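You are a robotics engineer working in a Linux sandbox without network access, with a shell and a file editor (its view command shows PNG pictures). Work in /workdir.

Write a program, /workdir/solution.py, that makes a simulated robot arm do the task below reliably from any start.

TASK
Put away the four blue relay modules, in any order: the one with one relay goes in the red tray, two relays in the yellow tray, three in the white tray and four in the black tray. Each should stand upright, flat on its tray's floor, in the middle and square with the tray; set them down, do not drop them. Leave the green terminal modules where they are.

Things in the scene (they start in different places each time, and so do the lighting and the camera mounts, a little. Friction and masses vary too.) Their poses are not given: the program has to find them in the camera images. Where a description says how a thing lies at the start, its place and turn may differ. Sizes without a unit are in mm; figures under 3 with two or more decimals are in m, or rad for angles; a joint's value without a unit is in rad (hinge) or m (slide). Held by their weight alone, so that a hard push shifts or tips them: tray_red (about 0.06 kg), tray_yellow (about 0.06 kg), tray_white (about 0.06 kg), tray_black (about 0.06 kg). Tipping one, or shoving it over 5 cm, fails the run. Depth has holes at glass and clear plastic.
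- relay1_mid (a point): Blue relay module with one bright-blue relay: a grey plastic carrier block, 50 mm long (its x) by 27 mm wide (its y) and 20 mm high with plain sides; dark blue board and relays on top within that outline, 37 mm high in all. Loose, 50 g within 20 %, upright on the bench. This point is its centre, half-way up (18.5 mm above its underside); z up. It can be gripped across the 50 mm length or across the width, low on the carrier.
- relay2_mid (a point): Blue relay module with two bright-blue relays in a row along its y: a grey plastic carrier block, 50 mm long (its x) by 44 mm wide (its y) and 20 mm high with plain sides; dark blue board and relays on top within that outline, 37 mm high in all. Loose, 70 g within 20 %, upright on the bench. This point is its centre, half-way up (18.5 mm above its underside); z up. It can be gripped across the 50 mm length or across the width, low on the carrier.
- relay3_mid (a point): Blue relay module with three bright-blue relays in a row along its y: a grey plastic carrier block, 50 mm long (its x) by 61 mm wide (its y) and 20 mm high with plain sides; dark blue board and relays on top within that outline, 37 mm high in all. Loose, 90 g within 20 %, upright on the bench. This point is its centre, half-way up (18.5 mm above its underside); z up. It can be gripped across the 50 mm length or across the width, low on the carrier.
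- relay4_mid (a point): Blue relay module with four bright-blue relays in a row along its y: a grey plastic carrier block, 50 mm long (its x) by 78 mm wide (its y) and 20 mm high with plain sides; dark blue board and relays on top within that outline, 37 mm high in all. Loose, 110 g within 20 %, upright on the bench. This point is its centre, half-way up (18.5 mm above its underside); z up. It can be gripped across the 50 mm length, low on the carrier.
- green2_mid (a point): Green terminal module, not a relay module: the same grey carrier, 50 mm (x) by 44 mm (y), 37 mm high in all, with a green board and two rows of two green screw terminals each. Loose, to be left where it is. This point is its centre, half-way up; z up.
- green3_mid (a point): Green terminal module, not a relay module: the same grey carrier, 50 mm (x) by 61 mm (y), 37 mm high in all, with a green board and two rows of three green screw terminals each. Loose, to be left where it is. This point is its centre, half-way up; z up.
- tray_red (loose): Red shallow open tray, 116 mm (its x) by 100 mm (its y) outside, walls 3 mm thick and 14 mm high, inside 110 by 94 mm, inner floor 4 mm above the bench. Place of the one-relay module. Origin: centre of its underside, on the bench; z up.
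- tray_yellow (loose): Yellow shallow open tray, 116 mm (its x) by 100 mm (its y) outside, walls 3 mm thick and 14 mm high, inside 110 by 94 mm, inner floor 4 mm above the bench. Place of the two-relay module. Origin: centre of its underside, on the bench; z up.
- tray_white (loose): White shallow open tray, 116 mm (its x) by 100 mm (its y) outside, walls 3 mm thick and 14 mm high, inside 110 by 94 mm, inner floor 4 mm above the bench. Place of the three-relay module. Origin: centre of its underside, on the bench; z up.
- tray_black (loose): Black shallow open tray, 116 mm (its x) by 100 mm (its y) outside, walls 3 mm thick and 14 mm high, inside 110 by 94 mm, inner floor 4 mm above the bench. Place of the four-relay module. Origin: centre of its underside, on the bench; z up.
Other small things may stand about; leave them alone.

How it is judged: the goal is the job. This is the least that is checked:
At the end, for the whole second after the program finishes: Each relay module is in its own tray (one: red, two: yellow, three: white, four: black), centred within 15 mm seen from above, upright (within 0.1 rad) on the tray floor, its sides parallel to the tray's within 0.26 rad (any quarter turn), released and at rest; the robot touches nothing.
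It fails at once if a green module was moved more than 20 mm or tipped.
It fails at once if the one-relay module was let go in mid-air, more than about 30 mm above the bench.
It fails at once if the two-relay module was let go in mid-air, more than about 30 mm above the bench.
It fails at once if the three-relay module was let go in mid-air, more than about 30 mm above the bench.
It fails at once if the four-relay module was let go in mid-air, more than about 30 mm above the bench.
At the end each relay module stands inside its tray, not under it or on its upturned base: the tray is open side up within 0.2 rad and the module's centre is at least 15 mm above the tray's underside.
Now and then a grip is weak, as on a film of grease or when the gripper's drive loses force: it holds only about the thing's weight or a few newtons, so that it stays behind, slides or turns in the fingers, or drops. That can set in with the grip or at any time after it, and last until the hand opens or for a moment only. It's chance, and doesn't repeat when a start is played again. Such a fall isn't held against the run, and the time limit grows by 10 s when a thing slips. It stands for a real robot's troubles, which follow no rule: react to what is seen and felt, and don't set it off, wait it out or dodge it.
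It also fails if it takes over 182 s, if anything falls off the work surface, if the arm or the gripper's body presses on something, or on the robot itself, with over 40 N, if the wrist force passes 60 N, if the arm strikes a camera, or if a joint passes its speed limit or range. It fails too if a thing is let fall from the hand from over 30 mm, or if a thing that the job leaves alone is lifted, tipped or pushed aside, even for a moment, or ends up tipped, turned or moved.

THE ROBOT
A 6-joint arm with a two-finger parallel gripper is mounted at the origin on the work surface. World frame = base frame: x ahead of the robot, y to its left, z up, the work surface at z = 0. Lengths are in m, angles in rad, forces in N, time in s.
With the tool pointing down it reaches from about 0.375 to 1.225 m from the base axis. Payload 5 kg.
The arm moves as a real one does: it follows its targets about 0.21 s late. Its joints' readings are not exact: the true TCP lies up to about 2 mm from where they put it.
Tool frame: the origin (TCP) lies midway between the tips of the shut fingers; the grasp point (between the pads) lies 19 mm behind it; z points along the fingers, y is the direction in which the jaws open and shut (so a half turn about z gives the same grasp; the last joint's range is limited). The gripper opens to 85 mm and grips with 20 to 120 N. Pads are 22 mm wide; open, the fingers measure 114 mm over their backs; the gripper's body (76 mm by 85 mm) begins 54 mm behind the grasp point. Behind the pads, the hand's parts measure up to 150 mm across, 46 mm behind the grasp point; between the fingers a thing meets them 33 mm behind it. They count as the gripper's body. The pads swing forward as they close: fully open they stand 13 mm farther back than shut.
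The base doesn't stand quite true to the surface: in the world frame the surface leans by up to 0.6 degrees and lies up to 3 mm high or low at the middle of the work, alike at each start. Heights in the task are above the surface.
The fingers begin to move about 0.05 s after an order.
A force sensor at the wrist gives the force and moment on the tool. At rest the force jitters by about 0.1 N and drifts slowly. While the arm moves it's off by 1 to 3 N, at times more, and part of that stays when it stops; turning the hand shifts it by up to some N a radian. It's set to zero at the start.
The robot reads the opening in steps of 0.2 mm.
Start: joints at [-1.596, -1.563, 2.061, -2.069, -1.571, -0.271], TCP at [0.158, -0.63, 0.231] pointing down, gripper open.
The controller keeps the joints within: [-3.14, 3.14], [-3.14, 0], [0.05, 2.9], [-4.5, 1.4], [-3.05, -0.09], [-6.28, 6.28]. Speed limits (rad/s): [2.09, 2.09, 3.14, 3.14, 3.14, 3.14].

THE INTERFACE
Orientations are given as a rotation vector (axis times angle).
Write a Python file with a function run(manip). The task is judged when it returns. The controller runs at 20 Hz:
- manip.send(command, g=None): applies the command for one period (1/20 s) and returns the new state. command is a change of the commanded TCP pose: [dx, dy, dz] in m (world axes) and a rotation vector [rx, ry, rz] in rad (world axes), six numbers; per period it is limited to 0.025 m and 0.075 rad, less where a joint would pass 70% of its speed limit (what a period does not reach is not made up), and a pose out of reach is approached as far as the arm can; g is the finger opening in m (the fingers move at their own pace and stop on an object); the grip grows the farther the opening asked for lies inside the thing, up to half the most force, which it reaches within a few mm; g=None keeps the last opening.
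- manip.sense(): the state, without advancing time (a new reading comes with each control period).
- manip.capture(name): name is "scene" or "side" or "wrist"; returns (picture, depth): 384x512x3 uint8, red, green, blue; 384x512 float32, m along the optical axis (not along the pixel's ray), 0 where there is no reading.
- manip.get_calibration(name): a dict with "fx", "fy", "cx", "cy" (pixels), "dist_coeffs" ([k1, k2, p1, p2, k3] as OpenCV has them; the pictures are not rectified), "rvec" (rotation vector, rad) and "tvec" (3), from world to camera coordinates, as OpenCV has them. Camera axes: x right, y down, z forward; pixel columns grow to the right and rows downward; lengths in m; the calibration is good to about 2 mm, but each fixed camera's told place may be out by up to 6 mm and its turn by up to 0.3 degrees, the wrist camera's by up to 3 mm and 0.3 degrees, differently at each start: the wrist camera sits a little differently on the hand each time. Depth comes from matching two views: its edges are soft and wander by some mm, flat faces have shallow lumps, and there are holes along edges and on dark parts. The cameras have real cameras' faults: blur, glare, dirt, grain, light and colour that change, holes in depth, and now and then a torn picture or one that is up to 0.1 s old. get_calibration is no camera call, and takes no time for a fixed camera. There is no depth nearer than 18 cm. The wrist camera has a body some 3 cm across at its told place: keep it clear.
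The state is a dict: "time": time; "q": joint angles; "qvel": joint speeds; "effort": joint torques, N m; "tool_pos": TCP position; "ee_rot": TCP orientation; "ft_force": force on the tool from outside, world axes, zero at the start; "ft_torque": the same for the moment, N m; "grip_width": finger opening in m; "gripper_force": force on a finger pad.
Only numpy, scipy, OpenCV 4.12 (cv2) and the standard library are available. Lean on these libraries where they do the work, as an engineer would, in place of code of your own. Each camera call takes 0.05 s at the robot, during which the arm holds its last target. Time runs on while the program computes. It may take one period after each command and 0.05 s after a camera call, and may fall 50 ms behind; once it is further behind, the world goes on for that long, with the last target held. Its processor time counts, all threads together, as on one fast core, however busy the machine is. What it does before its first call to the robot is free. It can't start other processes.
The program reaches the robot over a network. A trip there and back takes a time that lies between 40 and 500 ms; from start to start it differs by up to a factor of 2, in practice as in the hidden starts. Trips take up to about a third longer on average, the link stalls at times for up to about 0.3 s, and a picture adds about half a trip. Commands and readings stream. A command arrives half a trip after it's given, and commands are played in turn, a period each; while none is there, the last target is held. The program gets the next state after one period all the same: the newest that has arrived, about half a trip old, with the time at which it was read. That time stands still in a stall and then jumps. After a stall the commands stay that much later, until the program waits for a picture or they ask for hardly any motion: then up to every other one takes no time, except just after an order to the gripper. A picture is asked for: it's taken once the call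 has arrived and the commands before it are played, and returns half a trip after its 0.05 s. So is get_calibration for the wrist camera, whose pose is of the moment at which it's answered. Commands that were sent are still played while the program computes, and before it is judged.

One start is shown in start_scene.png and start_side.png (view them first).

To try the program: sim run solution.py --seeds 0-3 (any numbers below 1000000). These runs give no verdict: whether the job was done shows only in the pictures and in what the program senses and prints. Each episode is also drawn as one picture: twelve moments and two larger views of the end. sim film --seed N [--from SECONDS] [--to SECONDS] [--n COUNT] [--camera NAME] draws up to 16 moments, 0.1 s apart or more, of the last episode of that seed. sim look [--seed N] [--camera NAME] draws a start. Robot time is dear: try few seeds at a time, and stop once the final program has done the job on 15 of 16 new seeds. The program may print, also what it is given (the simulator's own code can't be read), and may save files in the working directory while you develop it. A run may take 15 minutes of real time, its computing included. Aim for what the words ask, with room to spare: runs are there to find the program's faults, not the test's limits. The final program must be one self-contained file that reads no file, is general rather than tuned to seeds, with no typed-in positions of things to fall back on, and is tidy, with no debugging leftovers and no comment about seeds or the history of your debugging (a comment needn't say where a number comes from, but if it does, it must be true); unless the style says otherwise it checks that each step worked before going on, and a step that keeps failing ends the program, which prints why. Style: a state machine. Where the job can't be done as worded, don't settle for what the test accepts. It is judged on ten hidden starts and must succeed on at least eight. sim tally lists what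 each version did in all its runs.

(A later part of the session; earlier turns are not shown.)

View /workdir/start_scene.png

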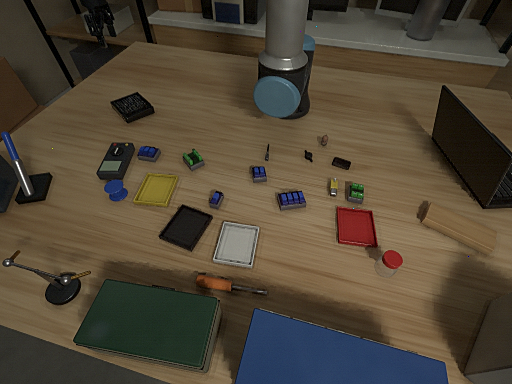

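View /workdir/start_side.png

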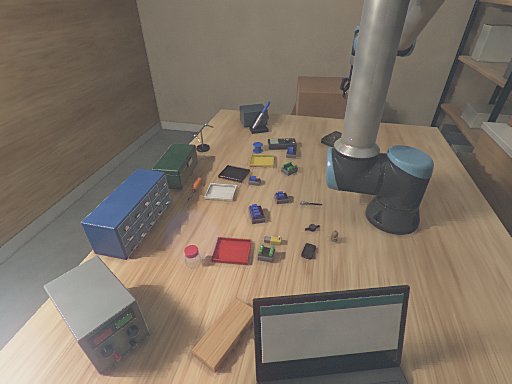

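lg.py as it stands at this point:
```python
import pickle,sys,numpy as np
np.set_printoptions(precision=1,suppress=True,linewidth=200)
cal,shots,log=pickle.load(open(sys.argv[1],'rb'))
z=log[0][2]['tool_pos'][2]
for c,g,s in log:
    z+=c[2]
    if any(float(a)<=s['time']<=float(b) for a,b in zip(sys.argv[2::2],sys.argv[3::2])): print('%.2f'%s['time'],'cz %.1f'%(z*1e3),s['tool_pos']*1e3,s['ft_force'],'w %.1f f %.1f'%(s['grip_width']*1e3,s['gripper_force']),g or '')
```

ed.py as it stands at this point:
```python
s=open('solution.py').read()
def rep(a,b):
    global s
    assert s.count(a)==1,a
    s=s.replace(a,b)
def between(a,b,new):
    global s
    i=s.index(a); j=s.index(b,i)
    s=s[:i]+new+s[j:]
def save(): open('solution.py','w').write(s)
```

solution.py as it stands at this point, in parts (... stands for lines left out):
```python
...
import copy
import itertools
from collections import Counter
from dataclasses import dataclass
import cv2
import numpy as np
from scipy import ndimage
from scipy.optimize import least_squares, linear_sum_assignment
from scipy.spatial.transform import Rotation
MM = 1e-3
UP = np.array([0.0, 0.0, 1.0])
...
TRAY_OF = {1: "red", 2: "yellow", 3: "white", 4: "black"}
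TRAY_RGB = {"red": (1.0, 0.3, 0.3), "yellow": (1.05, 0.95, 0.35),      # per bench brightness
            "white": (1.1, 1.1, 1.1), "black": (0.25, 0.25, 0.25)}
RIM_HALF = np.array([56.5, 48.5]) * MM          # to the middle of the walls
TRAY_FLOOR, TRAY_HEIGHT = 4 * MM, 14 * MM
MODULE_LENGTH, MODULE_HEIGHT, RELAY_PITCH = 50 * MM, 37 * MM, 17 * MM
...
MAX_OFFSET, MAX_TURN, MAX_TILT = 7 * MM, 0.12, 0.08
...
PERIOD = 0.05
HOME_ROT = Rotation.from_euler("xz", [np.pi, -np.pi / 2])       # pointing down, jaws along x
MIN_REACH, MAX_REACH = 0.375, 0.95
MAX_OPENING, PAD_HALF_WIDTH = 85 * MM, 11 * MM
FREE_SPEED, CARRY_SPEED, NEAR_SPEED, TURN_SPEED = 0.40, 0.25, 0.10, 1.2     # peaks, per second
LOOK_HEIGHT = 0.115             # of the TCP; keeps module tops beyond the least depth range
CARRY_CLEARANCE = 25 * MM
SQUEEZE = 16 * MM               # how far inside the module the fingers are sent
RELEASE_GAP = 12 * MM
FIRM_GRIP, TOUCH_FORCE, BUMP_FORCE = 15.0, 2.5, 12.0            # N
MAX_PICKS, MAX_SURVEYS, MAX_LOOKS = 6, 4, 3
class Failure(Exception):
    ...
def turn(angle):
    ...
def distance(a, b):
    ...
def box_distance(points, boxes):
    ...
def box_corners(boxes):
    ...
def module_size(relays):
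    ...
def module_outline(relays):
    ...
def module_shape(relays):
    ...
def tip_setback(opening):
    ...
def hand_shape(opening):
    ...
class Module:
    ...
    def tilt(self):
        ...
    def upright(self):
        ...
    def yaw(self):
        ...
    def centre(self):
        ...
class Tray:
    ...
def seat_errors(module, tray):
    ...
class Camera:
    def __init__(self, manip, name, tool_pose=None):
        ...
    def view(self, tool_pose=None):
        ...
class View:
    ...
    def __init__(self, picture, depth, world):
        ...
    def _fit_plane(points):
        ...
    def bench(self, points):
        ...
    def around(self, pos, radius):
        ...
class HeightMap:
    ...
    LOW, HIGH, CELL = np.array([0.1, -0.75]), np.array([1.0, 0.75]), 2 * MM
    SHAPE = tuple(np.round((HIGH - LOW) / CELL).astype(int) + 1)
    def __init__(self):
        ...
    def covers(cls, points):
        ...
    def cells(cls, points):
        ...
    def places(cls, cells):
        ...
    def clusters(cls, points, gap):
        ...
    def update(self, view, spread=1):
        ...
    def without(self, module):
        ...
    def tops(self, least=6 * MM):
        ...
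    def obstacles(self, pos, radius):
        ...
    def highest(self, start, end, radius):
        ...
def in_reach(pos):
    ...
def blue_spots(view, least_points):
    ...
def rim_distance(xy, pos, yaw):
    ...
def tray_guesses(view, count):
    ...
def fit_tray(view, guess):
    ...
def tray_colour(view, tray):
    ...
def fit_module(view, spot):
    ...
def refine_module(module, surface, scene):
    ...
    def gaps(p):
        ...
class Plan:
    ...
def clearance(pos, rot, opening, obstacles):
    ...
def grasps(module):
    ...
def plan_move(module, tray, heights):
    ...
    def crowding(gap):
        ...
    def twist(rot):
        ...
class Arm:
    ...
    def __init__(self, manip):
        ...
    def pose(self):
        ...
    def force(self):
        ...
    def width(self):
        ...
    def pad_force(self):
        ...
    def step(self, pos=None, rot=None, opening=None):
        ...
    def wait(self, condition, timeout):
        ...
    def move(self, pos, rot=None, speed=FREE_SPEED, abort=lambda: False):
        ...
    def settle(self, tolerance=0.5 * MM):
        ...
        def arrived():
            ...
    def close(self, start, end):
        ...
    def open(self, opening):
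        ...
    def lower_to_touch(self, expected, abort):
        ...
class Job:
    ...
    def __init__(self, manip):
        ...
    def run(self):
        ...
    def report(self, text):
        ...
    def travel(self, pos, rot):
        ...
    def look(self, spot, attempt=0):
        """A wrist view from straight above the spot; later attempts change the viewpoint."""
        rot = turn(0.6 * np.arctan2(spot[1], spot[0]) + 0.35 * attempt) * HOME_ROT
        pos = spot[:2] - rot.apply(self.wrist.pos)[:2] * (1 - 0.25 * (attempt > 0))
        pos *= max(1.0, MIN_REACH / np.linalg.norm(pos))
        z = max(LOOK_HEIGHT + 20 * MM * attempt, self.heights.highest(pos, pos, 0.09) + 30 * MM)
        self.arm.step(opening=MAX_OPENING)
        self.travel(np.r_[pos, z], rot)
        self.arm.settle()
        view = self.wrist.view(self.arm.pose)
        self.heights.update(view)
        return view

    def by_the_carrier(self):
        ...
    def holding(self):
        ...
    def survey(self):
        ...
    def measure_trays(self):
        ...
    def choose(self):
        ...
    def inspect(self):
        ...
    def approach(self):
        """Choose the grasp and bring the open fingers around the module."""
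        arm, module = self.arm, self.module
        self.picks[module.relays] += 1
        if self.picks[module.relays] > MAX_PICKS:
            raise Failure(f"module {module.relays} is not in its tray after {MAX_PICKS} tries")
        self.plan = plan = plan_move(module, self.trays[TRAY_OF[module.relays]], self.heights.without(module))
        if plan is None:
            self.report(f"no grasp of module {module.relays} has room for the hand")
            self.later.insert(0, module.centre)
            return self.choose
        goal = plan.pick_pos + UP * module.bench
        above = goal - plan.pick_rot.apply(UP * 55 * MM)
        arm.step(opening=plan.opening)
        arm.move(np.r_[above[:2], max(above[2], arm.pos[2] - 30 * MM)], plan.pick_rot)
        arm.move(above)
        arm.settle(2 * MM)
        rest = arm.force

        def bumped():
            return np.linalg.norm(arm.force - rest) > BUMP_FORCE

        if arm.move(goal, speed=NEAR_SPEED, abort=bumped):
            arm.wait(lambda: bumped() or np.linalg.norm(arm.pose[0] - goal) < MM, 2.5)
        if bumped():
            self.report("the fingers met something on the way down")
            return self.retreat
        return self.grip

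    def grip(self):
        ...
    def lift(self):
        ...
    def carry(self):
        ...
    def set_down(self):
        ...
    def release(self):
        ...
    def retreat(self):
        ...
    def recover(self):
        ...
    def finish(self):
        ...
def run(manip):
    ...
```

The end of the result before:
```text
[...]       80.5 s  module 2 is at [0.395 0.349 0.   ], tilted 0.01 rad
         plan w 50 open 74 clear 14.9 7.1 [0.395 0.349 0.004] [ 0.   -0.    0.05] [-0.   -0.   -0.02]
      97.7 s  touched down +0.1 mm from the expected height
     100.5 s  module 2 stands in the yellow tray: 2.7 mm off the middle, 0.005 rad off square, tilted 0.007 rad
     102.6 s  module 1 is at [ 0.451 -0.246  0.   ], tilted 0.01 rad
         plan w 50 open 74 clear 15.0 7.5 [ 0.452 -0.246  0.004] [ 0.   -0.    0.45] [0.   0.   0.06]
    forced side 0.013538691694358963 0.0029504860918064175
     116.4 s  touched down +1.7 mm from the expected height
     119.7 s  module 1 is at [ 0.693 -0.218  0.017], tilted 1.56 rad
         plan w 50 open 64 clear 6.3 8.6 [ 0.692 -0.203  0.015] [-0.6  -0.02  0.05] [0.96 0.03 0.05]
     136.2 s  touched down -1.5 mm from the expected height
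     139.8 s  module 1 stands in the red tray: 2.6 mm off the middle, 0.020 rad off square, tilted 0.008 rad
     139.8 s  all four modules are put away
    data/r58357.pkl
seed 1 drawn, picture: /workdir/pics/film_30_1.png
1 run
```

```bash
cd /workdir; python3 lg.py data/r58357.pkl 31 35 56.5 60.6 | awk 'NR%2==0'; sim film --seed 1 --from 110 --to 140 --n 16 --camera side
```

View /workdir/pics/film_30_1.png

```text
31.06 cz 33.1 [571.    0.2  69.8] [-1.2  0.5  1.4] w 74.1 f 0.0 
31.16 cz 25.9 [571.   -0.8  64.8] [-1.2  0.3  0.7] w 74.1 f 0.0 
31.27 cz 21.2 [571.   -2.3  57.7] [-0.7  0.6  1.6] w 74.1 f 0.0 
31.32 cz 19.6 [571.   -3.2  53.2] [-1.4  0.7  1.2] w 74.1 f 0.0 
31.47 cz 19.6 [570.9  -5.7  41.2] [-1.2  0.6  1.2] w 74.1 f 0.0 
31.54 cz 19.6 [570.9  -6.9  35.2] [-0.8  0.5  0.8] w 74.1 f 0.0 
31.66 cz 19.6 [570.8  -8.5  27.4] [-0.8  0.1  0.4] w 74.1 f 0.0 
31.77 cz 19.6 [570.7  -9.4  22.8] [-0.9  0.1  0.6] w 74.1 f 0.0 
31.83 cz 19.6 [570.7  -9.7  21.3] [-1.2  0.7  1.2] w 74.1 f 0.0 
31.96 cz 19.6 [570.7 -10.   20.1] [-1.1  0.6  1.1] w 74.1 f 0.0 
32.06 cz 19.6 [570.7 -10.1  19.8] [-1.   0.3  1. ] w 74.1 f 0.0 0.06784615384615386
32.16 cz 19.6 [570.7 -10.1  19.7] [-1.3  0.3  1. ] w 74.1 f 0.0 0.0616923076923077
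32.26 cz 19.6 [570.7 -10.1  19.6] [-1.2  0.6  1. ] w 74.1 f 0.0 0.05553846153846155
32.34 cz 19.6 [570.8 -10.1  19.6] [-1.1  0.6  0.9] w 69.6 f 0.0 0.04938461538461539
32.46 cz 19.6 [570.8 -10.1  19.6] [-1.4  0.6  1. ] w 62.2 f 0.0 0.04323076923076924
32.56 cz 19.6 [570.8 -10.1  19.6] [-1.1  0.5  0.9] w 56.1 f 0.0 0.037076923076923084
32.65 cz 19.6 [570.7 -10.1  19.6] [-1.4  0.3  0.8] w 50.3 f 0.0 
32.73 cz 19.6 [571.1 -10.2  19.9] [-2.6  0.7  7.7] w 48.4 f 60.6 
32.84 cz 22.0 [571.1 -10.2  19.9] [-2.4  0.5  7.4] w 48.2 f 60.7 
32.94 cz 28.5 [571.  -10.2  19.9] [-1.1  0.9  0.8] w 49.3 f 23.2 
33.04 cz 32.9 [570.8 -10.1  19.7] [-1.   0.1  1.7] w 49.7 f 8.4 
33.15 cz 32.9 [570.8 -10.1  19.7] [-1.   0.2  2. ] w 49.7 f 8.2 
33.25 cz 32.9 [570.7 -10.1  20.1] [-1.1  0.2  0.5] w 49.7 f 8.0 
33.34 cz 32.9 [570.6 -10.1  22.4] [-1.2  0.3  0.2] w 49.7 f 7.0 
33.45 cz 32.9 [570.7 -10.1  27.5] [-0.8  0.5  1.1] w 49.7 f 4.4 
33.54 cz 32.9 [570.8 -10.1  30.5] [-1.3  0.9  0.9] w 48.0 f 8.0 
33.65 cz 32.9 [570.9 -10.2  32.2] [-1.1  0.3  1.5] w 45.0 f 7.1 
33.73 cz 32.9 [570.8 -10.1  32.5] [-0.8  0.4  0.6] w 44.6 f 8.1 
33.87 cz 32.9 [570.7 -10.1  32.8] [-1.1  0.4  0.2] w 44.2 f 8.2 
33.94 cz 32.5 [570.7 -10.1  32.8] [-1.1  0.5  0.1] w 44.2 f 8.2 
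34.04 cz 31.8 [570.7 -10.1  32.9] [-1.   0.3  0.3] w 44.0 f 8.2 
34.17 cz 31.0 [570.7 -10.1  32.9] [-0.8  0.3  0.3] w 44.0 f 8.2 
34.25 cz 31.0 [570.7 -10.1  32.9] [-1.1  0.3  0.4] w 44.0 f 8.2 
34.37 cz 30.9 [570.8 -10.1  32.7] [-1.7  0.2  2. ] w 44.0 f 9.3 
34.46 cz 30.6 [570.8 -10.1  32.3] [-1.9  0.2  3.1] w 44.0 f 13.1 
34.55 cz 32.3 [570.9 -10.2  31.8] [-2.6  0.1  5.2] w 45.0 f 9.6 
34.66 cz 32.3 [571.  -10.2  31.5] [-2.8 -0.4  7.8] w 45.4 f 8.6 
34.76 cz 32.3 [571.  -10.3  31.4] [-3.5 -0.7  8.8] w 45.5 f 8.4 
34.83 cz 32.3 [571.1 -10.3  31.3] [-3.4 -0.7  8.6] w 45.5 f 8.2 
34.97 cz 32.3 [570.9 -10.2  31.9] [-0.9 -0.2  2.5] w 45.5 f 4.2 
56.56 cz 25.5 [424.9 135.9  60.8] [0.3 0.1 0.2] w 74.1 f 0.0 
56.67 cz 17.2 [425.  135.9  56.7] [0.4 0.2 0.4] w 74.1 f 0.0 
56.79 cz 11.1 [425.  135.9  49.4] [0.3 0.1 0.5] w 74.1 f 0.0 
56.85 cz 7.8 [425.1 135.9  44.8] [-0.2  0.6  0.5] w 74.1 f 0.0 
56.99 cz 7.4 [425.  135.9  32.5] [ 0.1 -0.2  0.3] w 74.1 f 0.0 
57.04 cz 7.4 [425.  135.9  28.1] [ 0.5 -0.   0.2] w 74.1 f 0.0 
57.17 cz 7.4 [424.9 135.9  17.9] [ 0.3  0.7 -0.1] w 74.1 f 0.0 
57.27 cz 7.4 [424.8 135.9  12.4] [ 0.2  0.7 -0.9] w 74.1 f 0.0 
57.35 cz 7.4 [424.8 135.9  10. ] [ 0.3  0.5 -0.3] w 74.1 f 0.0 
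57.47 cz 7.4 [424.8 135.9   8.3] [0.3 0.2 0.2] w 74.1 f 0.0 
57.58 cz 7.4 [424.8 135.9   7.7] [0.3 0.4 0.1] w 74.1 f 0.0 0.06784615384615386
57.68 cz 7.4 [424.8 135.9   7.5] [0.5 0.5 0.5] w 74.1 f 0.0 0.0616923076923077
57.78 cz 7.4 [424.8 135.9   7.5] [0.5 0.5 0.4] w 74.1 f 0.0 0.05553846153846155
57.89 cz 7.4 [424.8 135.9   7.4] [0.5 0.5 0.2] w 68.8 f 0.0 0.04938461538461539
57.98 cz 7.4 [424.8 135.9   7.4] [0.3 0.5 0.4] w 63.5 f 0.0 0.04323076923076924
58.09 cz 7.4 [424.8 135.9   7.4] [0.4 0.4 0.5] w 56.5 f 0.0 0.037076923076923084
58.18 cz 7.4 [424.8 135.9   7.4] [-1.6 -0.1  2.4] w 51.0 f 1.1 
58.26 cz 7.4 [425.3 135.9   7.8] [-3.7  1.3 14.5] w 48.6 f 59.3 
58.38 cz 9.7 [425.3 135.9   7.7] [1.6 0.4 3.8] w 48.4 f 63.1 
58.43 cz 16.2 [425.2 135.9   7.7] [ 0.6  0.3 -0.2] w 49.3 f 30.3 
58.57 cz 20.5 [424.9 135.9   7.4] [0.4 0.4 0.3] w 49.9 f 2.0 
58.65 cz 20.5 [424.9 135.9   7.4] [0.2 0.2 0. ] w 49.9 f 2.0 
58.75 cz 20.5 [424.8 135.9   8.1] [ 0.5  0.6 -0.3] w 49.9 f 1.9 
58.88 cz 20.5 [424.8 135.9  12.5] [ 0.2  0.1 -0.1] w 49.9 f 1.3 
58.97 cz 20.5 [424.9 135.9  16.2] [0.  0.5 0.3] w 49.9 f 1.4 
59.09 cz 20.5 [424.9 135.9  19.1] [0.1 0.1 0.2] w 49.9 f 1.9 
59.15 cz 20.5 [424.9 135.9  19.7] [0.5 0.4 0.1] w 49.5 f 1.9 
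59.28 cz 20.5 [425.  135.9  20.4] [-0.5  0.1  2.7] w 47.1 f 1.7 
59.38 cz 20.5 [424.9 135.9  20.5] [-0.7  0.1  2.9] w 46.7 f 1.9 
59.49 cz 20.1 [424.9 135.9  20.5] [-0.9 -0.3  2.9] w 46.5 f 1.9 
59.58 cz 19.4 [424.9 135.9  20.6] [-0.6 -0.   2.8] w 46.3 f 1.9 
59.62 cz 18.7 [424.9 135.9  20.6] [-0.7  0.2  2.8] w 46.3 f 1.9 
59.77 cz 18.7 [424.9 135.9  20.6] [-0.8 -0.2  3. ] w 46.3 f 2.0 
59.88 cz 18.6 [425.  135.9  20.4] [-1.3 -0.3  7.7] w 46.5 f 4.7 
59.99 cz 20.4 [425.4 135.9  20. ] [0.3 0.1 7.7] w 48.2 f 3.7 
60.08 cz 20.4 [425.3 135.9  19.5] [0.1 0.2 4.9] w 50.1 f 2.5 
60.19 cz 20.4 [424.9 135.9  18.9] [0.4 0.2 0.2] w 49.9 f 1.4 
60.29 cz 20.4 [424.8 135.9  19.1] [ 0.2  0.1 -0.1] w 49.9 f 1.2 
60.38 cz 20.4 [424.8 135.9  19.7] [0.3 0.1 0.1] w 49.5 f 1.8 
60.49 cz 20.4 [424.9 135.9  20.2] [ 0.  -0.2  0.2] w 59.9 f 0.0 
60.58 cz 26.2 [424.9 135.9  20.3] [ 0.1 -0.   0.2] w 62.0 f 0.0 
picture: /workdir/pics/part_1_1.png
```

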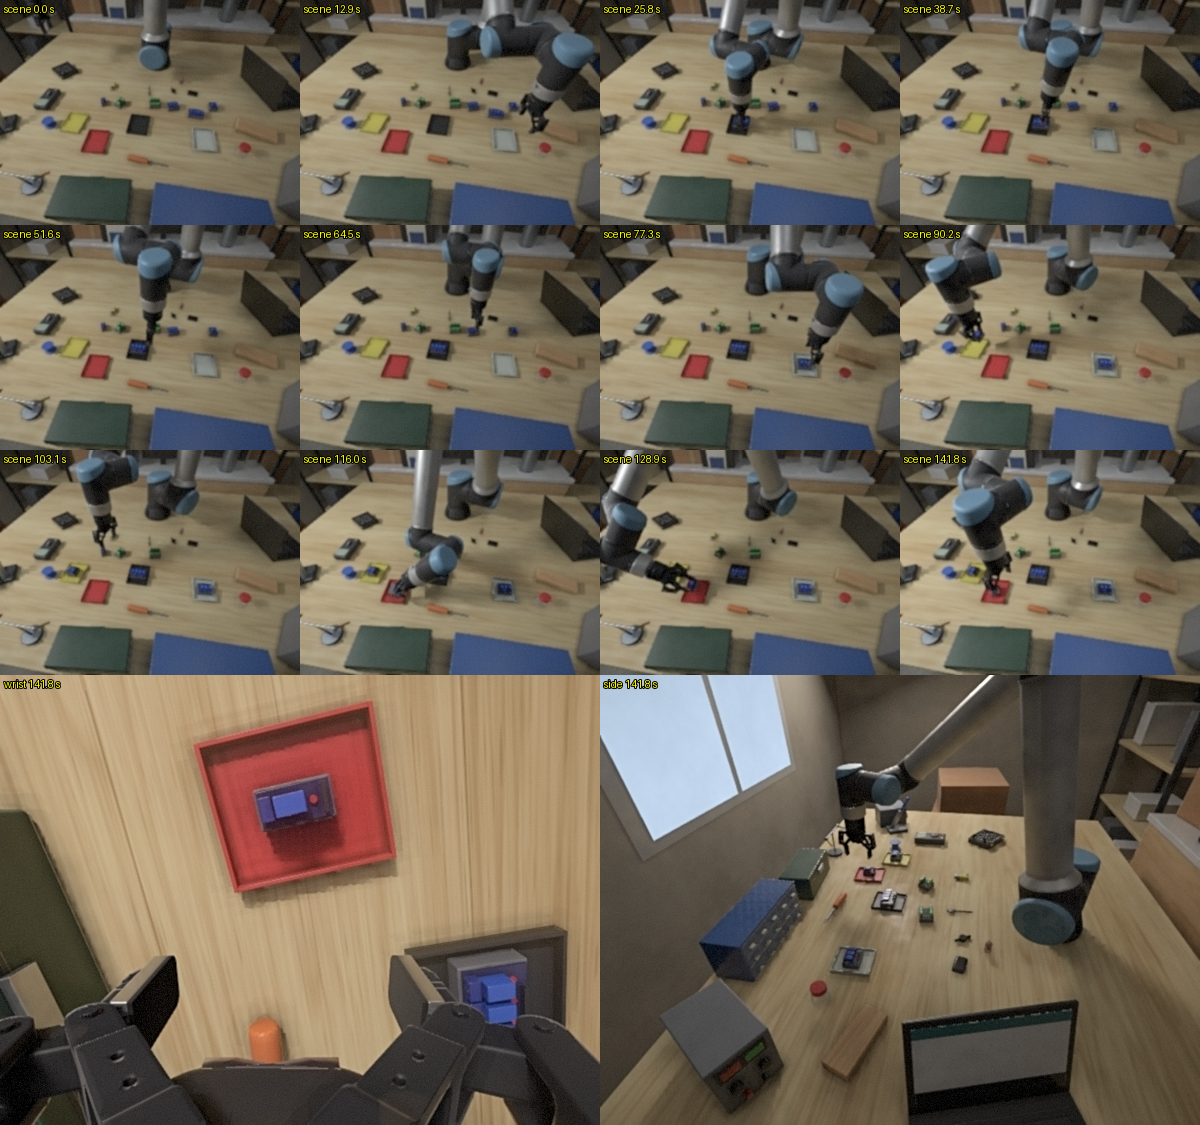

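```bash
cd /workdir; python3 - <<'E'
from ed import *
rep('''        self.arm.step(opening=MAX_OPENING)
        self.travel(np.r_[pos, z], rot)
''','''        self.travel(np.r_[pos, z], rot)
        self.arm.step(opening=MAX_OPENING)
''')
rep('''        above = goal - plan.pick_rot.apply(UP * 55 * MM)
        arm.step(opening=plan.opening)
        arm.move(np.r_[above[:2], max(above[2], arm.pos[2] - 30 * MM)], plan.pick_rot)
        arm.move(above)
''','''        arm.step(opening=plan.opening)
        self.travel(goal - plan.pick_rot.apply(UP * 55 * MM), plan.pick_rot)
''')
save()
E
cat solution.py tail.py > dev.py; sim run dev.py --seeds 6-13 > out.txt; grep -v -e "plan w 50 open 74 clear 1[45]" -e drawn -e "touched down +0" -e "is at.*tilted 0.0[012]" out.txt
```

```text
seed 6: ran (123.64 s, 0.4 s of it while the program computed)
  peaks (forces smoothed over 0.04 s; joint_speed as a share of its limit): {'wrist_N': 21.89, 'joint_speed': 0.33}
  printed:
      38.9 s  module 4 stands in the black tray: 0.9 mm off the middle, 0.007 rad off square, tilted 0.000 rad
      46.9 s  the grip on module 1 went slack
      49.0 s  touched down +11.5 mm from the expected height
      68.7 s  touched down -1.0 mm from the expected height
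      71.8 s  module 1 stands in the red tray: 0.3 mm off the middle, 0.015 rad off square, tilted 0.018 rad
      94.7 s  module 3 stands in the white tray: 1.2 mm off the middle, 0.004 rad off square, tilted 0.003 rad
     121.2 s  module 2 stands in the yellow tray: 1.4 mm off the middle, 0.005 rad off square, tilted 0.012 rad
     121.2 s  all four modules are put away
    data/r68093.pkl
seed 7: ran (106.02 s, 0.48 s of it while the program computed)
  peaks (forces smoothed over 0.04 s; joint_speed as a share of its limit): {'wrist_N': 21.08, 'joint_speed': 0.33}
  printed:
      37.9 s  module 1 stands in the red tray: 1.8 mm off the middle, 0.033 rad off square, tilted 0.009 rad
      59.7 s  module 4 stands in the black tray: 0.5 mm off the middle, 0.003 rad off square, tilted 0.003 rad
      81.3 s  module 2 stands in the yellow tray: 0.6 mm off the middle, 0.008 rad off square, tilted 0.002 rad
     103.8 s  module 3 stands in the white tray: 0.4 mm off the middle, 0.010 rad off square, tilted 0.005 rad
     103.8 s  all four modules are put away
    data/r94921.pkl
seed 8: ran (99.18 s, 0.36 s of it while the program computed)
  peaks (forces smoothed over 0.04 s; joint_speed as a share of its limit): {'wrist_N': 16.56, 'joint_speed': 0.37}
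  printed:
         plan w 50 open 64 clear 10.4 7.3 [0.483 0.159 0.004] [ 0.    0.   -0.11] [ 0.   -0.   -0.02]
      35.4 s  module 1 stands in the red tray: 0.9 mm off the middle, 0.004 rad off square, tilted 0.012 rad
      55.4 s  module 3 stands in the white tray: 0.8 mm off the middle, 0.002 rad off square, tilted 0.003 rad
      76.2 s  module 2 stands in the yellow tray: 1.2 mm off the middle, 0.005 rad off square, tilted 0.012 rad
         plan w 50 open 74 clear 7.5 7.1 [ 0.506 -0.33   0.004] [ 0.   -0.   -0.15] [ 0.   -0.   -0.03]
      97.1 s  module 4 stands in the black tray: 0.5 mm off the middle, 0.000 rad off square, tilted 0.003 rad
      97.1 s  all four modules are put away
    data/r104786.pkl
seed 9: ran (89.91 s, 0.38 s of it while the program computed)
  peaks (forces smoothed over 0.04 s; joint_speed as a share of its limit): {'wrist_N': 21.68, 'joint_speed': 0.41}
  printed:
      30.6 s  module 3 stands in the white tray: 2.3 mm off the middle, 0.002 rad off square, tilted 0.005 rad
      49.8 s  module 2 stands in the yellow tray: 2.1 mm off the middle, 0.011 rad off square, tilted 0.008 rad
      67.6 s  module 1 stands in the red tray: 1.9 mm off the middle, 0.017 rad off square, tilted 0.005 rad
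      87.8 s  module 4 stands in the black tray: 1.6 mm off the middle, 0.004 rad off square, tilted 0.005 rad
      87.8 s  all four modules are put away
    data/r89805.pkl
seed 10: ran (102.62 s, 0.57 s of it while the program computed)
  peaks (forces smoothed over 0.04 s; joint_speed as a share of its limit): {'wrist_N': 21.88, 'joint_speed': 0.42}
  printed:
      32.8 s  touched down -0.0 mm from the expected height
      35.8 s  module 1 stands in the red tray: 2.5 mm off the middle, 0.017 rad off square, tilted 0.015 rad
      58.2 s  module 4 stands in the black tray: 3.3 mm off the middle, 0.002 rad off square, tilted 0.002 rad
      79.2 s  module 2 stands in the yellow tray: 2.4 mm off the middle, 0.006 rad off square, tilted 0.009 rad
     100.3 s  module 3 stands in the white tray: 2.1 mm off the middle, 0.005 rad off square, tilted 0.002 rad
     100.3 s  all four modules are put away
    data/r88496.pkl
seed 11: ran (85.68 s, 0.51 s of it while the program computed)
  peaks (forces smoothed over 0.04 s; joint_speed as a share of its limit): {'wrist_N': 20.84, 'joint_speed': 0.34}
  printed:
      31.3 s  module 4 stands in the black tray: 1.7 mm off the middle, 0.001 rad off square, tilted 0.004 rad
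      48.6 s  module 2 stands in the yellow tray: 1.0 mm off the middle, 0.000 rad off square, tilted 0.010 rad
      65.8 s  module 3 stands in the white tray: 1.3 mm off the middle, 0.015 rad off square, tilted 0.008 rad
      83.8 s  module 1 stands in the red tray: 1.4 mm off the middle, 0.008 rad off square, tilted 0.011 rad
      83.8 s  all four modules are put away
    data/r103994.pkl
seed 12: ran (86.42 s, 0.47 s of it while the program computed)
  peaks (forces smoothed over 0.04 s; joint_speed as a share of its limit): {'wrist_N': 22.26, 'joint_speed': 0.32}
  printed:
      29.8 s  module 4 stands in the black tray: 0.6 mm off the middle, 0.003 rad off square, tilted 0.001 rad
         plan w 50 open 74 clear 9.2 7.4 [0.515 0.005 0.004] [ 0.   -0.    0.03] [ 0.    0.   -0.19]
      49.1 s  module 1 stands in the red tray: 0.3 mm off the middle, 0.008 rad off square, tilted 0.008 rad
      63.2 s  touched down +4.8 mm from the expected height
      65.9 s  module 3 stands in the white tray: 0.9 mm off the middle, 0.007 rad off square, tilted 0.002 rad
      84.5 s  module 2 stands in the yellow tray: 1.0 mm off the middle, 0.004 rad off square, tilted 0.008 rad
      84.5 s  all four modules are put away
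    data/r133654.pkl
seed 13: ran (92.71 s, 0.46 s of it while the program computed)
  peaks (forces smoothed over 0.04 s; joint_speed as a share of its limit): {'wrist_N': 24.84, 'joint_speed': 0.38}
  printed:
      32.2 s  module 3 stands in the white tray: 2.1 mm off the middle, 0.000 rad off square, tilted 0.003 rad
      50.9 s  module 1 stands in the red tray: 1.6 mm off the middle, 0.005 rad off square, tilted 0.011 rad
      69.6 s  module 4 stands in the black tray: 2.3 mm off the middle, 0.001 rad off square, tilted 0.006 rad
      90.7 s  module 2 stands in the yellow tray: 2.3 mm off the middle, 0.002 rad off square, tilted 0.006 rad
      90.7 s  all four modules are put away
    data/r73720.pkl
8 run
```

```bash
cd /workdir; python3 lg.py data/r133654.pkl 55 62.6 | awk 'NR%4==0'; python3 lg.py data/r133654.pkl 62.6 64; echo; python3 lg.py data/r68093.pkl 56 69.5 | awk 'NR%6==0'; python3 - <<'E'
import pickle,glob,numpy as np
# force noise while creeping in free air
for f in sorted(glob.glob('data/r*.pkl')):
    cal,shots,log=pickle.load(open(f,'rb'))
    F=np.array([s['ft_force'][2] for c,g,s in log]); G=np.array([s['gripper_force'] for c,g,s in log]); V=np.array([np.abs(s['qvel']).max() for c,g,s in log])
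    ok=(G>40)&(V<.03); runs=np.split(np.arange(len(F)),np.flatnonzero(np.diff(ok))+1)
    print(f,[round(float(np.max(F[r[4:-25]])-F[r[4:8]].mean()),2) for r in runs if ok[r[0]] and len(r)>50])
E
```

View /workdir/pics/film_38_8.png

```text
55.17 cz 4.6 [ 480.8 -388.1    4.7] [-0.3  0.9  0. ] w 74.1 f 0.0 0.0616923076923077
55.37 cz 4.6 [ 480.8 -388.1    4.6] [-0.5  0.7 -0. ] w 71.8 f 0.0 0.04938461538461539
55.58 cz 4.6 [ 480.8 -388.1    4.6] [-0.2  0.8  0. ] w 59.2 f 0.0 0.037076923076923084
55.77 cz 4.6 [ 480.9 -388.3    4.9] [-2.4  2.7 13. ] w 48.4 f 60.2 
55.98 cz 13.5 [ 481.  -388.4    5. ] [-1.1  2.6  9. ] w 48.4 f 61.1 
56.17 cz 32.4 [ 481.  -388.4    5. ] [-0.8  2.5  8. ] w 48.4 f 61.1 
56.31 cz 45.1 [ 480.7 -388.     5.9] [-0.3  0.7 -1.2] w 48.4 f 61.8 
56.58 cz 45.7 [ 480.7 -388.    21.8] [-0.2  0.8 -0.6] w 48.4 f 61.8 
56.76 cz 45.7 [ 480.9 -388.2   36.7] [-0.6  0.4 -0.1] w 48.4 f 61.8 
56.98 cz 45.7 [ 481.5 -386.4   44.3] [-0.3  0.8 -0.4] w 48.4 f 61.8 
57.17 cz 45.7 [ 486.2 -374.9   45.4] [-0.8  0.8 -0.2] w 48.4 f 61.8 
57.37 cz 45.7 [ 496.7 -349.1   45.6] [-0.4  0.6 -0.8] w 49.7 f 9.2 
57.58 cz 45.7 [ 512.5 -310.1   45.6] [-1.1  1.1 -0.3] w 48.0 f 66.1 
57.77 cz 45.7 [ 530.1 -266.5   45.6] [-0.8  0.5  0.6] w 48.0 f 66.1 
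57.98 cz 45.7 [ 547.8 -222.2   45.6] [-0.5  0.9  0. ] w 48.0 f 66.1 
58.18 cz 41.0 [ 562.1 -185.9   45.6] [-0.3  1.4 -0.2] w 48.0 f 66.1 
58.38 cz 27.2 [ 571.7 -161.4   45.6] [ 0.   1.2 -0.3] w 48.0 f 66.1 
58.58 cz 27.2 [ 576.1 -150.3   44.6] [-0.3  0.8  0.4] w 48.0 f 66.1 
58.78 cz 27.2 [ 576.8 -148.1   33.6] [-0.2  1.1 -1.3] w 48.0 f 66.1 
58.98 cz 27.2 [ 576.9 -147.7   28.3] [-0.2  0.9 -0.8] w 48.0 f 66.1 
59.17 cz 27.2 [ 576.9 -147.7   27.3] [-0.3  0.7 -0.6] w 48.0 f 66.1 
59.36 cz 26.1 [ 577.  -147.7   27.2] [-0.3  0.6 -0.5] w 48.0 f 66.1 
59.58 cz 25.3 [ 577.  -147.7   27.2] [-0.5  0.8 -0.4] w 48.0 f 66.1 
59.77 cz 25.1 [ 577.  -147.7   26.7] [-0.3  0.9 -0.5] w 48.0 f 66.1 
59.97 cz 24.1 [ 576.9 -147.7   25.6] [-0.3  1.  -0.4] w 48.0 f 66.1 
60.14 cz 23.4 [ 577.  -147.7   25.3] [-0.1  0.7 -0.7] w 48.0 f 66.1 
60.38 cz 22.9 [ 577.  -147.7   24.6] [-0.6  1.1 -0.6] w 48.0 f 66.1 
60.56 cz 22.1 [ 577.  -147.7   23.8] [-0.1  0.7 -0.6] w 48.0 f 66.1 
60.78 cz 21.4 [ 577.  -147.7   23.2] [-0.3  0.9 -0.9] w 48.0 f 66.1 
60.98 cz 20.9 [ 577.  -147.7   22.6] [-0.2  0.8 -0.7] w 48.0 f 66.1 
61.18 cz 20.1 [ 577.  -147.7   21.7] [-0.1  0.8 -0.8] w 48.0 f 66.1 
61.35 cz 19.4 [ 577.  -147.7   21.2] [-0.6  1.1 -0.7] w 48.0 f 66.1 
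61.58 cz 18.7 [ 577.  -147.7   20.4] [-0.3  0.7 -0.5] w 48.0 f 66.1 
61.76 cz 17.9 [ 577.  -147.7   19.8] [-0.3  0.6 -0.7] w 48.0 f 66.1 
61.96 cz 17.4 [ 577.  -147.7   19.1] [-0.4  0.7 -0.7] w 48.0 f 66.1 
62.18 cz 16.6 [ 577.  -147.7   18.3] [-0.3  1.1 -0.7] w 48.0 f 66.1 
62.35 cz 15.9 [ 577.  -147.7   17.8] [-0.1  0.9 -0.6] w 48.0 f 66.1 
62.58 cz 15.3 [ 577.  -147.7   17. ] [-0.   1.  -0.7] w 48.0 f 66.1 
62.62 cz 15.1 [ 577.  -147.7   16.8] [-0.3  0.8 -0.5] w 48.0 f 66.1 
62.67 cz 14.9 [ 577.  -147.7   16.6] [-0.1  0.8 -0.7] w 48.0 f 66.1 
62.69 cz 14.7 [ 577.  -147.7   16.6] [-0.2  0.9 -0.6] w 48.0 f 66.1 
62.69 cz 14.7 [ 577.  -147.7   16.6] [-0.2  0.9 -0.6] w 48.0 f 66.1 
62.83 cz 14.7 [ 577.  -147.7   16.1] [ 0.1  0.7 -0.8] w 48.0 f 66.1 
62.88 cz 14.3 [ 577.  -147.7   15.9] [-0.2  0.9 -0.5] w 48.0 f 66.1 
62.92 cz 14.0 [ 577.  -147.7   15.8] [-0.3  0.9 -0.7] w 48.0 f 66.1 
62.95 cz 13.9 [ 577.  -147.7   15.7] [-0.3  0.9 -0.7] w 48.0 f 66.1 
63.00 cz 13.8 [ 577.  -147.7   15.5] [-0.1  0.9 -0.7] w 48.0 f 66.1 
63.08 cz 13.6 [ 577.  -147.7   15.3] [-0.7  0.6  0.8] w 48.0 f 66.3 
63.12 cz 13.4 [ 577.  -147.7   15.3] [-0.9  0.8  1.4] w 48.0 f 66.4 
63.17 cz 13.4 [ 577.  -147.7   15.2] [-1.   0.5  2.8] w 48.0 f 66.5 
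63.23 cz 15.2 [ 577.1 -147.8   15. ] [-1.3  0.4  3.4] w 48.0 f 66.6 
63.27 cz 15.2 [ 577.1 -147.8   14.9] [-1.9  0.3  5.3] w 48.0 f 66.8 
63.31 cz 15.2 [ 577.2 -147.9   14.8] [-2.3  0.4  6.3] w 48.0 f 66.9 
63.35 cz 15.2 [ 577.2 -147.9   14.7] [-2.4  0.3  7.6] w 48.0 f 67.0 
63.40 cz 15.2 [ 577.3 -147.9   14.6] [-2.7  0.2  9.2] w 48.0 f 67.2 0.062
63.42 cz 15.2 [ 577.3 -148.    14.5] [-2.6  0.1 10.1] w 48.0 f 67.3 
63.47 cz 15.2 [ 577.4 -148.    14.4] [-2.9  0.3 11.6] w 48.0 f 67.4 
63.58 cz 15.2 [ 577.5 -148.    14.4] [-1.8  1.4  9.9] w 48.0 f 67.3 
63.60 cz 15.2 [ 577.5 -148.    14.6] [-0.7  1.7  8.1] w 48.0 f 67.1 
63.64 cz 15.2 [ 577.4 -147.9   14.8] [0.7 2.1 5.5] w 48.0 f 66.8 
63.69 cz 15.2 [ 577.4 -147.8   14.9] [0.7 1.4 3.7] w 48.0 f 66.6 
63.77 cz 15.2 [ 577.1 -147.8   15. ] [-0.4  0.7  0.4] w 56.3 f 0.0 
63.82 cz 15.2 [ 577.  -147.7   15. ] [-0.3  0.5  0.2] w 61.6 f 0.0 
63.87 cz 16.7 [ 577.  -147.7   15.1] [-0.2  0.8  0.4] w 62.0 f 0.0 
63.93 cz 21.0 [ 577.  -147.7   15.1] [-0.1  0.8  0.2] w 62.0 f 0.0 
63.98 cz 27.7 [ 577.  -147.7   15.1] [-0.2  0.8  0.1] w 62.0 f 0.0 

56.27 cz 7.3 [578.8 -73.6   7.6] [ 1.3 -1.   0.5] w 74.1 f 0.0 0.07092307692307694
56.56 cz 7.3 [578.8 -73.6   7.3] [ 1.5 -0.8  0.5] w 74.1 f 0.0 0.05246153846153847
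56.85 cz 7.3 [578.8 -73.6   7.3] [ 1.4 -0.8  0.3] w 67.9 f 0.0 0.034
57.16 cz 7.3 [578.9 -73.6   7.3] [ 0.3 -0.6  5.9] w 49.7 f 11.3 
57.47 cz 20.5 [579.2 -73.7   7.7] [-1.1  0.2 10.3] w 48.4 f 60.3 
57.73 cz 45.9 [579.2 -73.7   7.7] [-1.   0.5 10.4] w 48.4 f 60.3 
58.06 cz 48.2 [578.7 -73.5  11.6] [ 1.3 -0.9 -0.8] w 48.4 f 61.8 
58.38 cz 48.2 [579.  -73.6  36.3] [ 1.5 -1.   0. ] w 48.4 f 61.8 
58.67 cz 48.2 [577.  -68.3  47.3] [ 1.8 -2.3 -0.1] w 48.4 f 61.8 
58.97 cz 31.7 [560.4 -24.7  48.2] [ 0.8 -1.1  0. ] w 48.4 f 61.8 
59.27 cz 30.5 [537.8  33.2  48.3] [ 0.7  0.5 -0.9] w 48.4 f 61.8 
59.58 cz 30.5 [531.2  49.5  39.9] [ 0.8 -0.  -1. ] w 48.4 f 61.8 
59.88 cz 30.5 [530.6  50.5  31.2] [ 1.3 -0.8 -0.5] w 48.4 f 61.8 
60.17 cz 29.7 [530.6  50.6  30.5] [ 1.2 -0.5 -0.1] w 48.4 f 61.8 
60.48 cz 28.6 [530.6  50.6  30.5] [ 1.2 -0.6 -0.2] w 48.4 f 61.8 
60.67 cz 28.5 [530.6  50.6  30.3] [ 1.3 -0.6 -0.3] w 48.4 f 61.8 
61.08 cz 26.8 [530.6  50.6  28.7] [ 1.3 -0.6 -0.2] w 48.4 f 61.8 
61.33 cz 26.7 [530.6  50.6  28.5] [ 1.5 -0.6 -0.2] w 48.4 f 61.8 
61.67 cz 25.8 [530.6  50.6  27.2] [ 1.1 -0.3 -0.6] w 48.4 f 61.8 
61.98 cz 24.9 [530.6  50.6  26.7] [ 1.  -0.3 -0.5] w 48.4 f 61.8 
62.28 cz 24.3 [530.6  50.6  25.9] [ 1.  -0.8 -0.5] w 48.4 f 61.8 
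62.52 cz 23.4 [530.6  50.6  25.1] [ 1.1 -0.5 -0.5] w 48.4 f 61.8 
62.86 cz 22.8 [530.6  50.6  24.5] [ 1.3 -0.4 -0.5] w 48.4 f 61.8 
63.17 cz 21.8 [530.6  50.6  23.5] [ 1.1 -0.4 -0.5] w 48.4 f 61.8 
63.47 cz 21.0 [530.6  50.6  22.8] [ 1.2 -0.5 -0.3] w 48.4 f 61.8 
63.67 cz 20.5 [530.6  50.6  22.2] [ 1.3 -0.8 -0.1] w 48.4 f 61.8 
64.03 cz 19.3 [530.6  50.6  21.2] [ 1.2 -0.5 -0.4] w 48.4 f 61.8 
64.35 cz 18.7 [530.6  50.6  20.5] [ 1.2 -0.6 -0.2] w 48.4 f 61.8 
64.65 cz 17.8 [530.6  50.6  19.5] [ 0.9 -0.6 -0.3] w 48.4 f 61.8 
64.88 cz 17.3 [530.6  50.6  19.1] [ 0.9 -0.4 -0.6] w 48.4 f 61.8 
65.23 cz 16.4 [530.6  50.6  18.1] [ 1.1 -0.6 -0.4] w 48.4 f 61.8 
65.58 cz 15.5 [530.6  50.6  17.4] [ 0.9 -0.7 -0.5] w 48.4 f 61.8 
65.86 cz 15.0 [530.6  50.6  16.6] [ 0.8 -0.7 -0.3] w 48.4 f 61.8 
66.18 cz 14.8 [530.6  50.6  15.6] [ 0.6 -0.8 -0.2] w 48.4 f 61.8 
66.45 cz 14.3 [530.6  50.6  15.1] [ 0.9 -0.5 -0.1] w 48.4 f 61.8 
66.74 cz 14.1 [530.6  50.6  15. ] [ 0.9 -0.7 -0.2] w 48.4 f 61.8 
67.08 cz 13.6 [530.6  50.6  14.4] [ 1.2 -0.4 -0.1] w 48.4 f 61.8 
67.30 cz 13.3 [530.6  50.6  14.1] [ 1.2 -0.6 -0.3] w 48.4 f 61.8 
67.62 cz 12.9 [530.6  50.6  13.7] [ 1.  -0.6 -0.5] w 48.4 f 61.8 
67.97 cz 12.4 [530.6  50.6  13.3] [ 1.3 -0.3 -0.1] w 48.4 f 61.8 
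68.26 cz 12.1 [530.6  50.6  13. ] [ 1.4 -0.4 -0.4] w 48.4 f 61.8 
68.51 cz 11.7 [530.6  50.6  12.6] [ 0.3 -0.2  2.2] w 48.4 f 62.1 
68.85 cz 12.5 [531.   50.5  12.5] [-1.9  0.2 11. ] w 48.4 f 63.0 
69.16 cz 12.5 [531.2  50.4  12.4] [-4.6  0.4 19.9] w 48.4 f 64.1 
69.43 cz 12.5 [531.   50.5  12.6] [ 1.2 -0.5 -0.2] w 49.7 f 12.9 
data/r103944.pkl [0.31, 0.39, 0.44, 0.29]
data/r103994.pkl [0.4, 0.45, 0.3, 0.39]
data/r104786.pkl [0.33, 0.53, 0.37, 0.49]
data/r110778.pkl [0.21, 0.38, 0.43]
data/r116529.pkl [0.25, 0.61, 0.66, 0.24]
data/r133654.pkl [0.22, 0.52, 0.28, 0.53]
data/r58357.pkl [0.42, 0.42, 0.57, 0.59, 0.56, 0.46]
data/r64815.pkl [0.63, 0.44, 0.31]
data/r68093.pkl [0.49, 0.31, 0.61, 0.24]
data/r73720.pkl [0.5, 0.54, 0.39, 0.38]
data/r88496.pkl [0.56, 0.39, 0.67, 0.37]
data/r89805.pkl [0.43, 0.43, 0.36]
data/r94461.pkl [0.45, 0.18, 0.65, 0.34]
data/r94921.pkl [0.65, 0.49, 0.36, 0.31]
```

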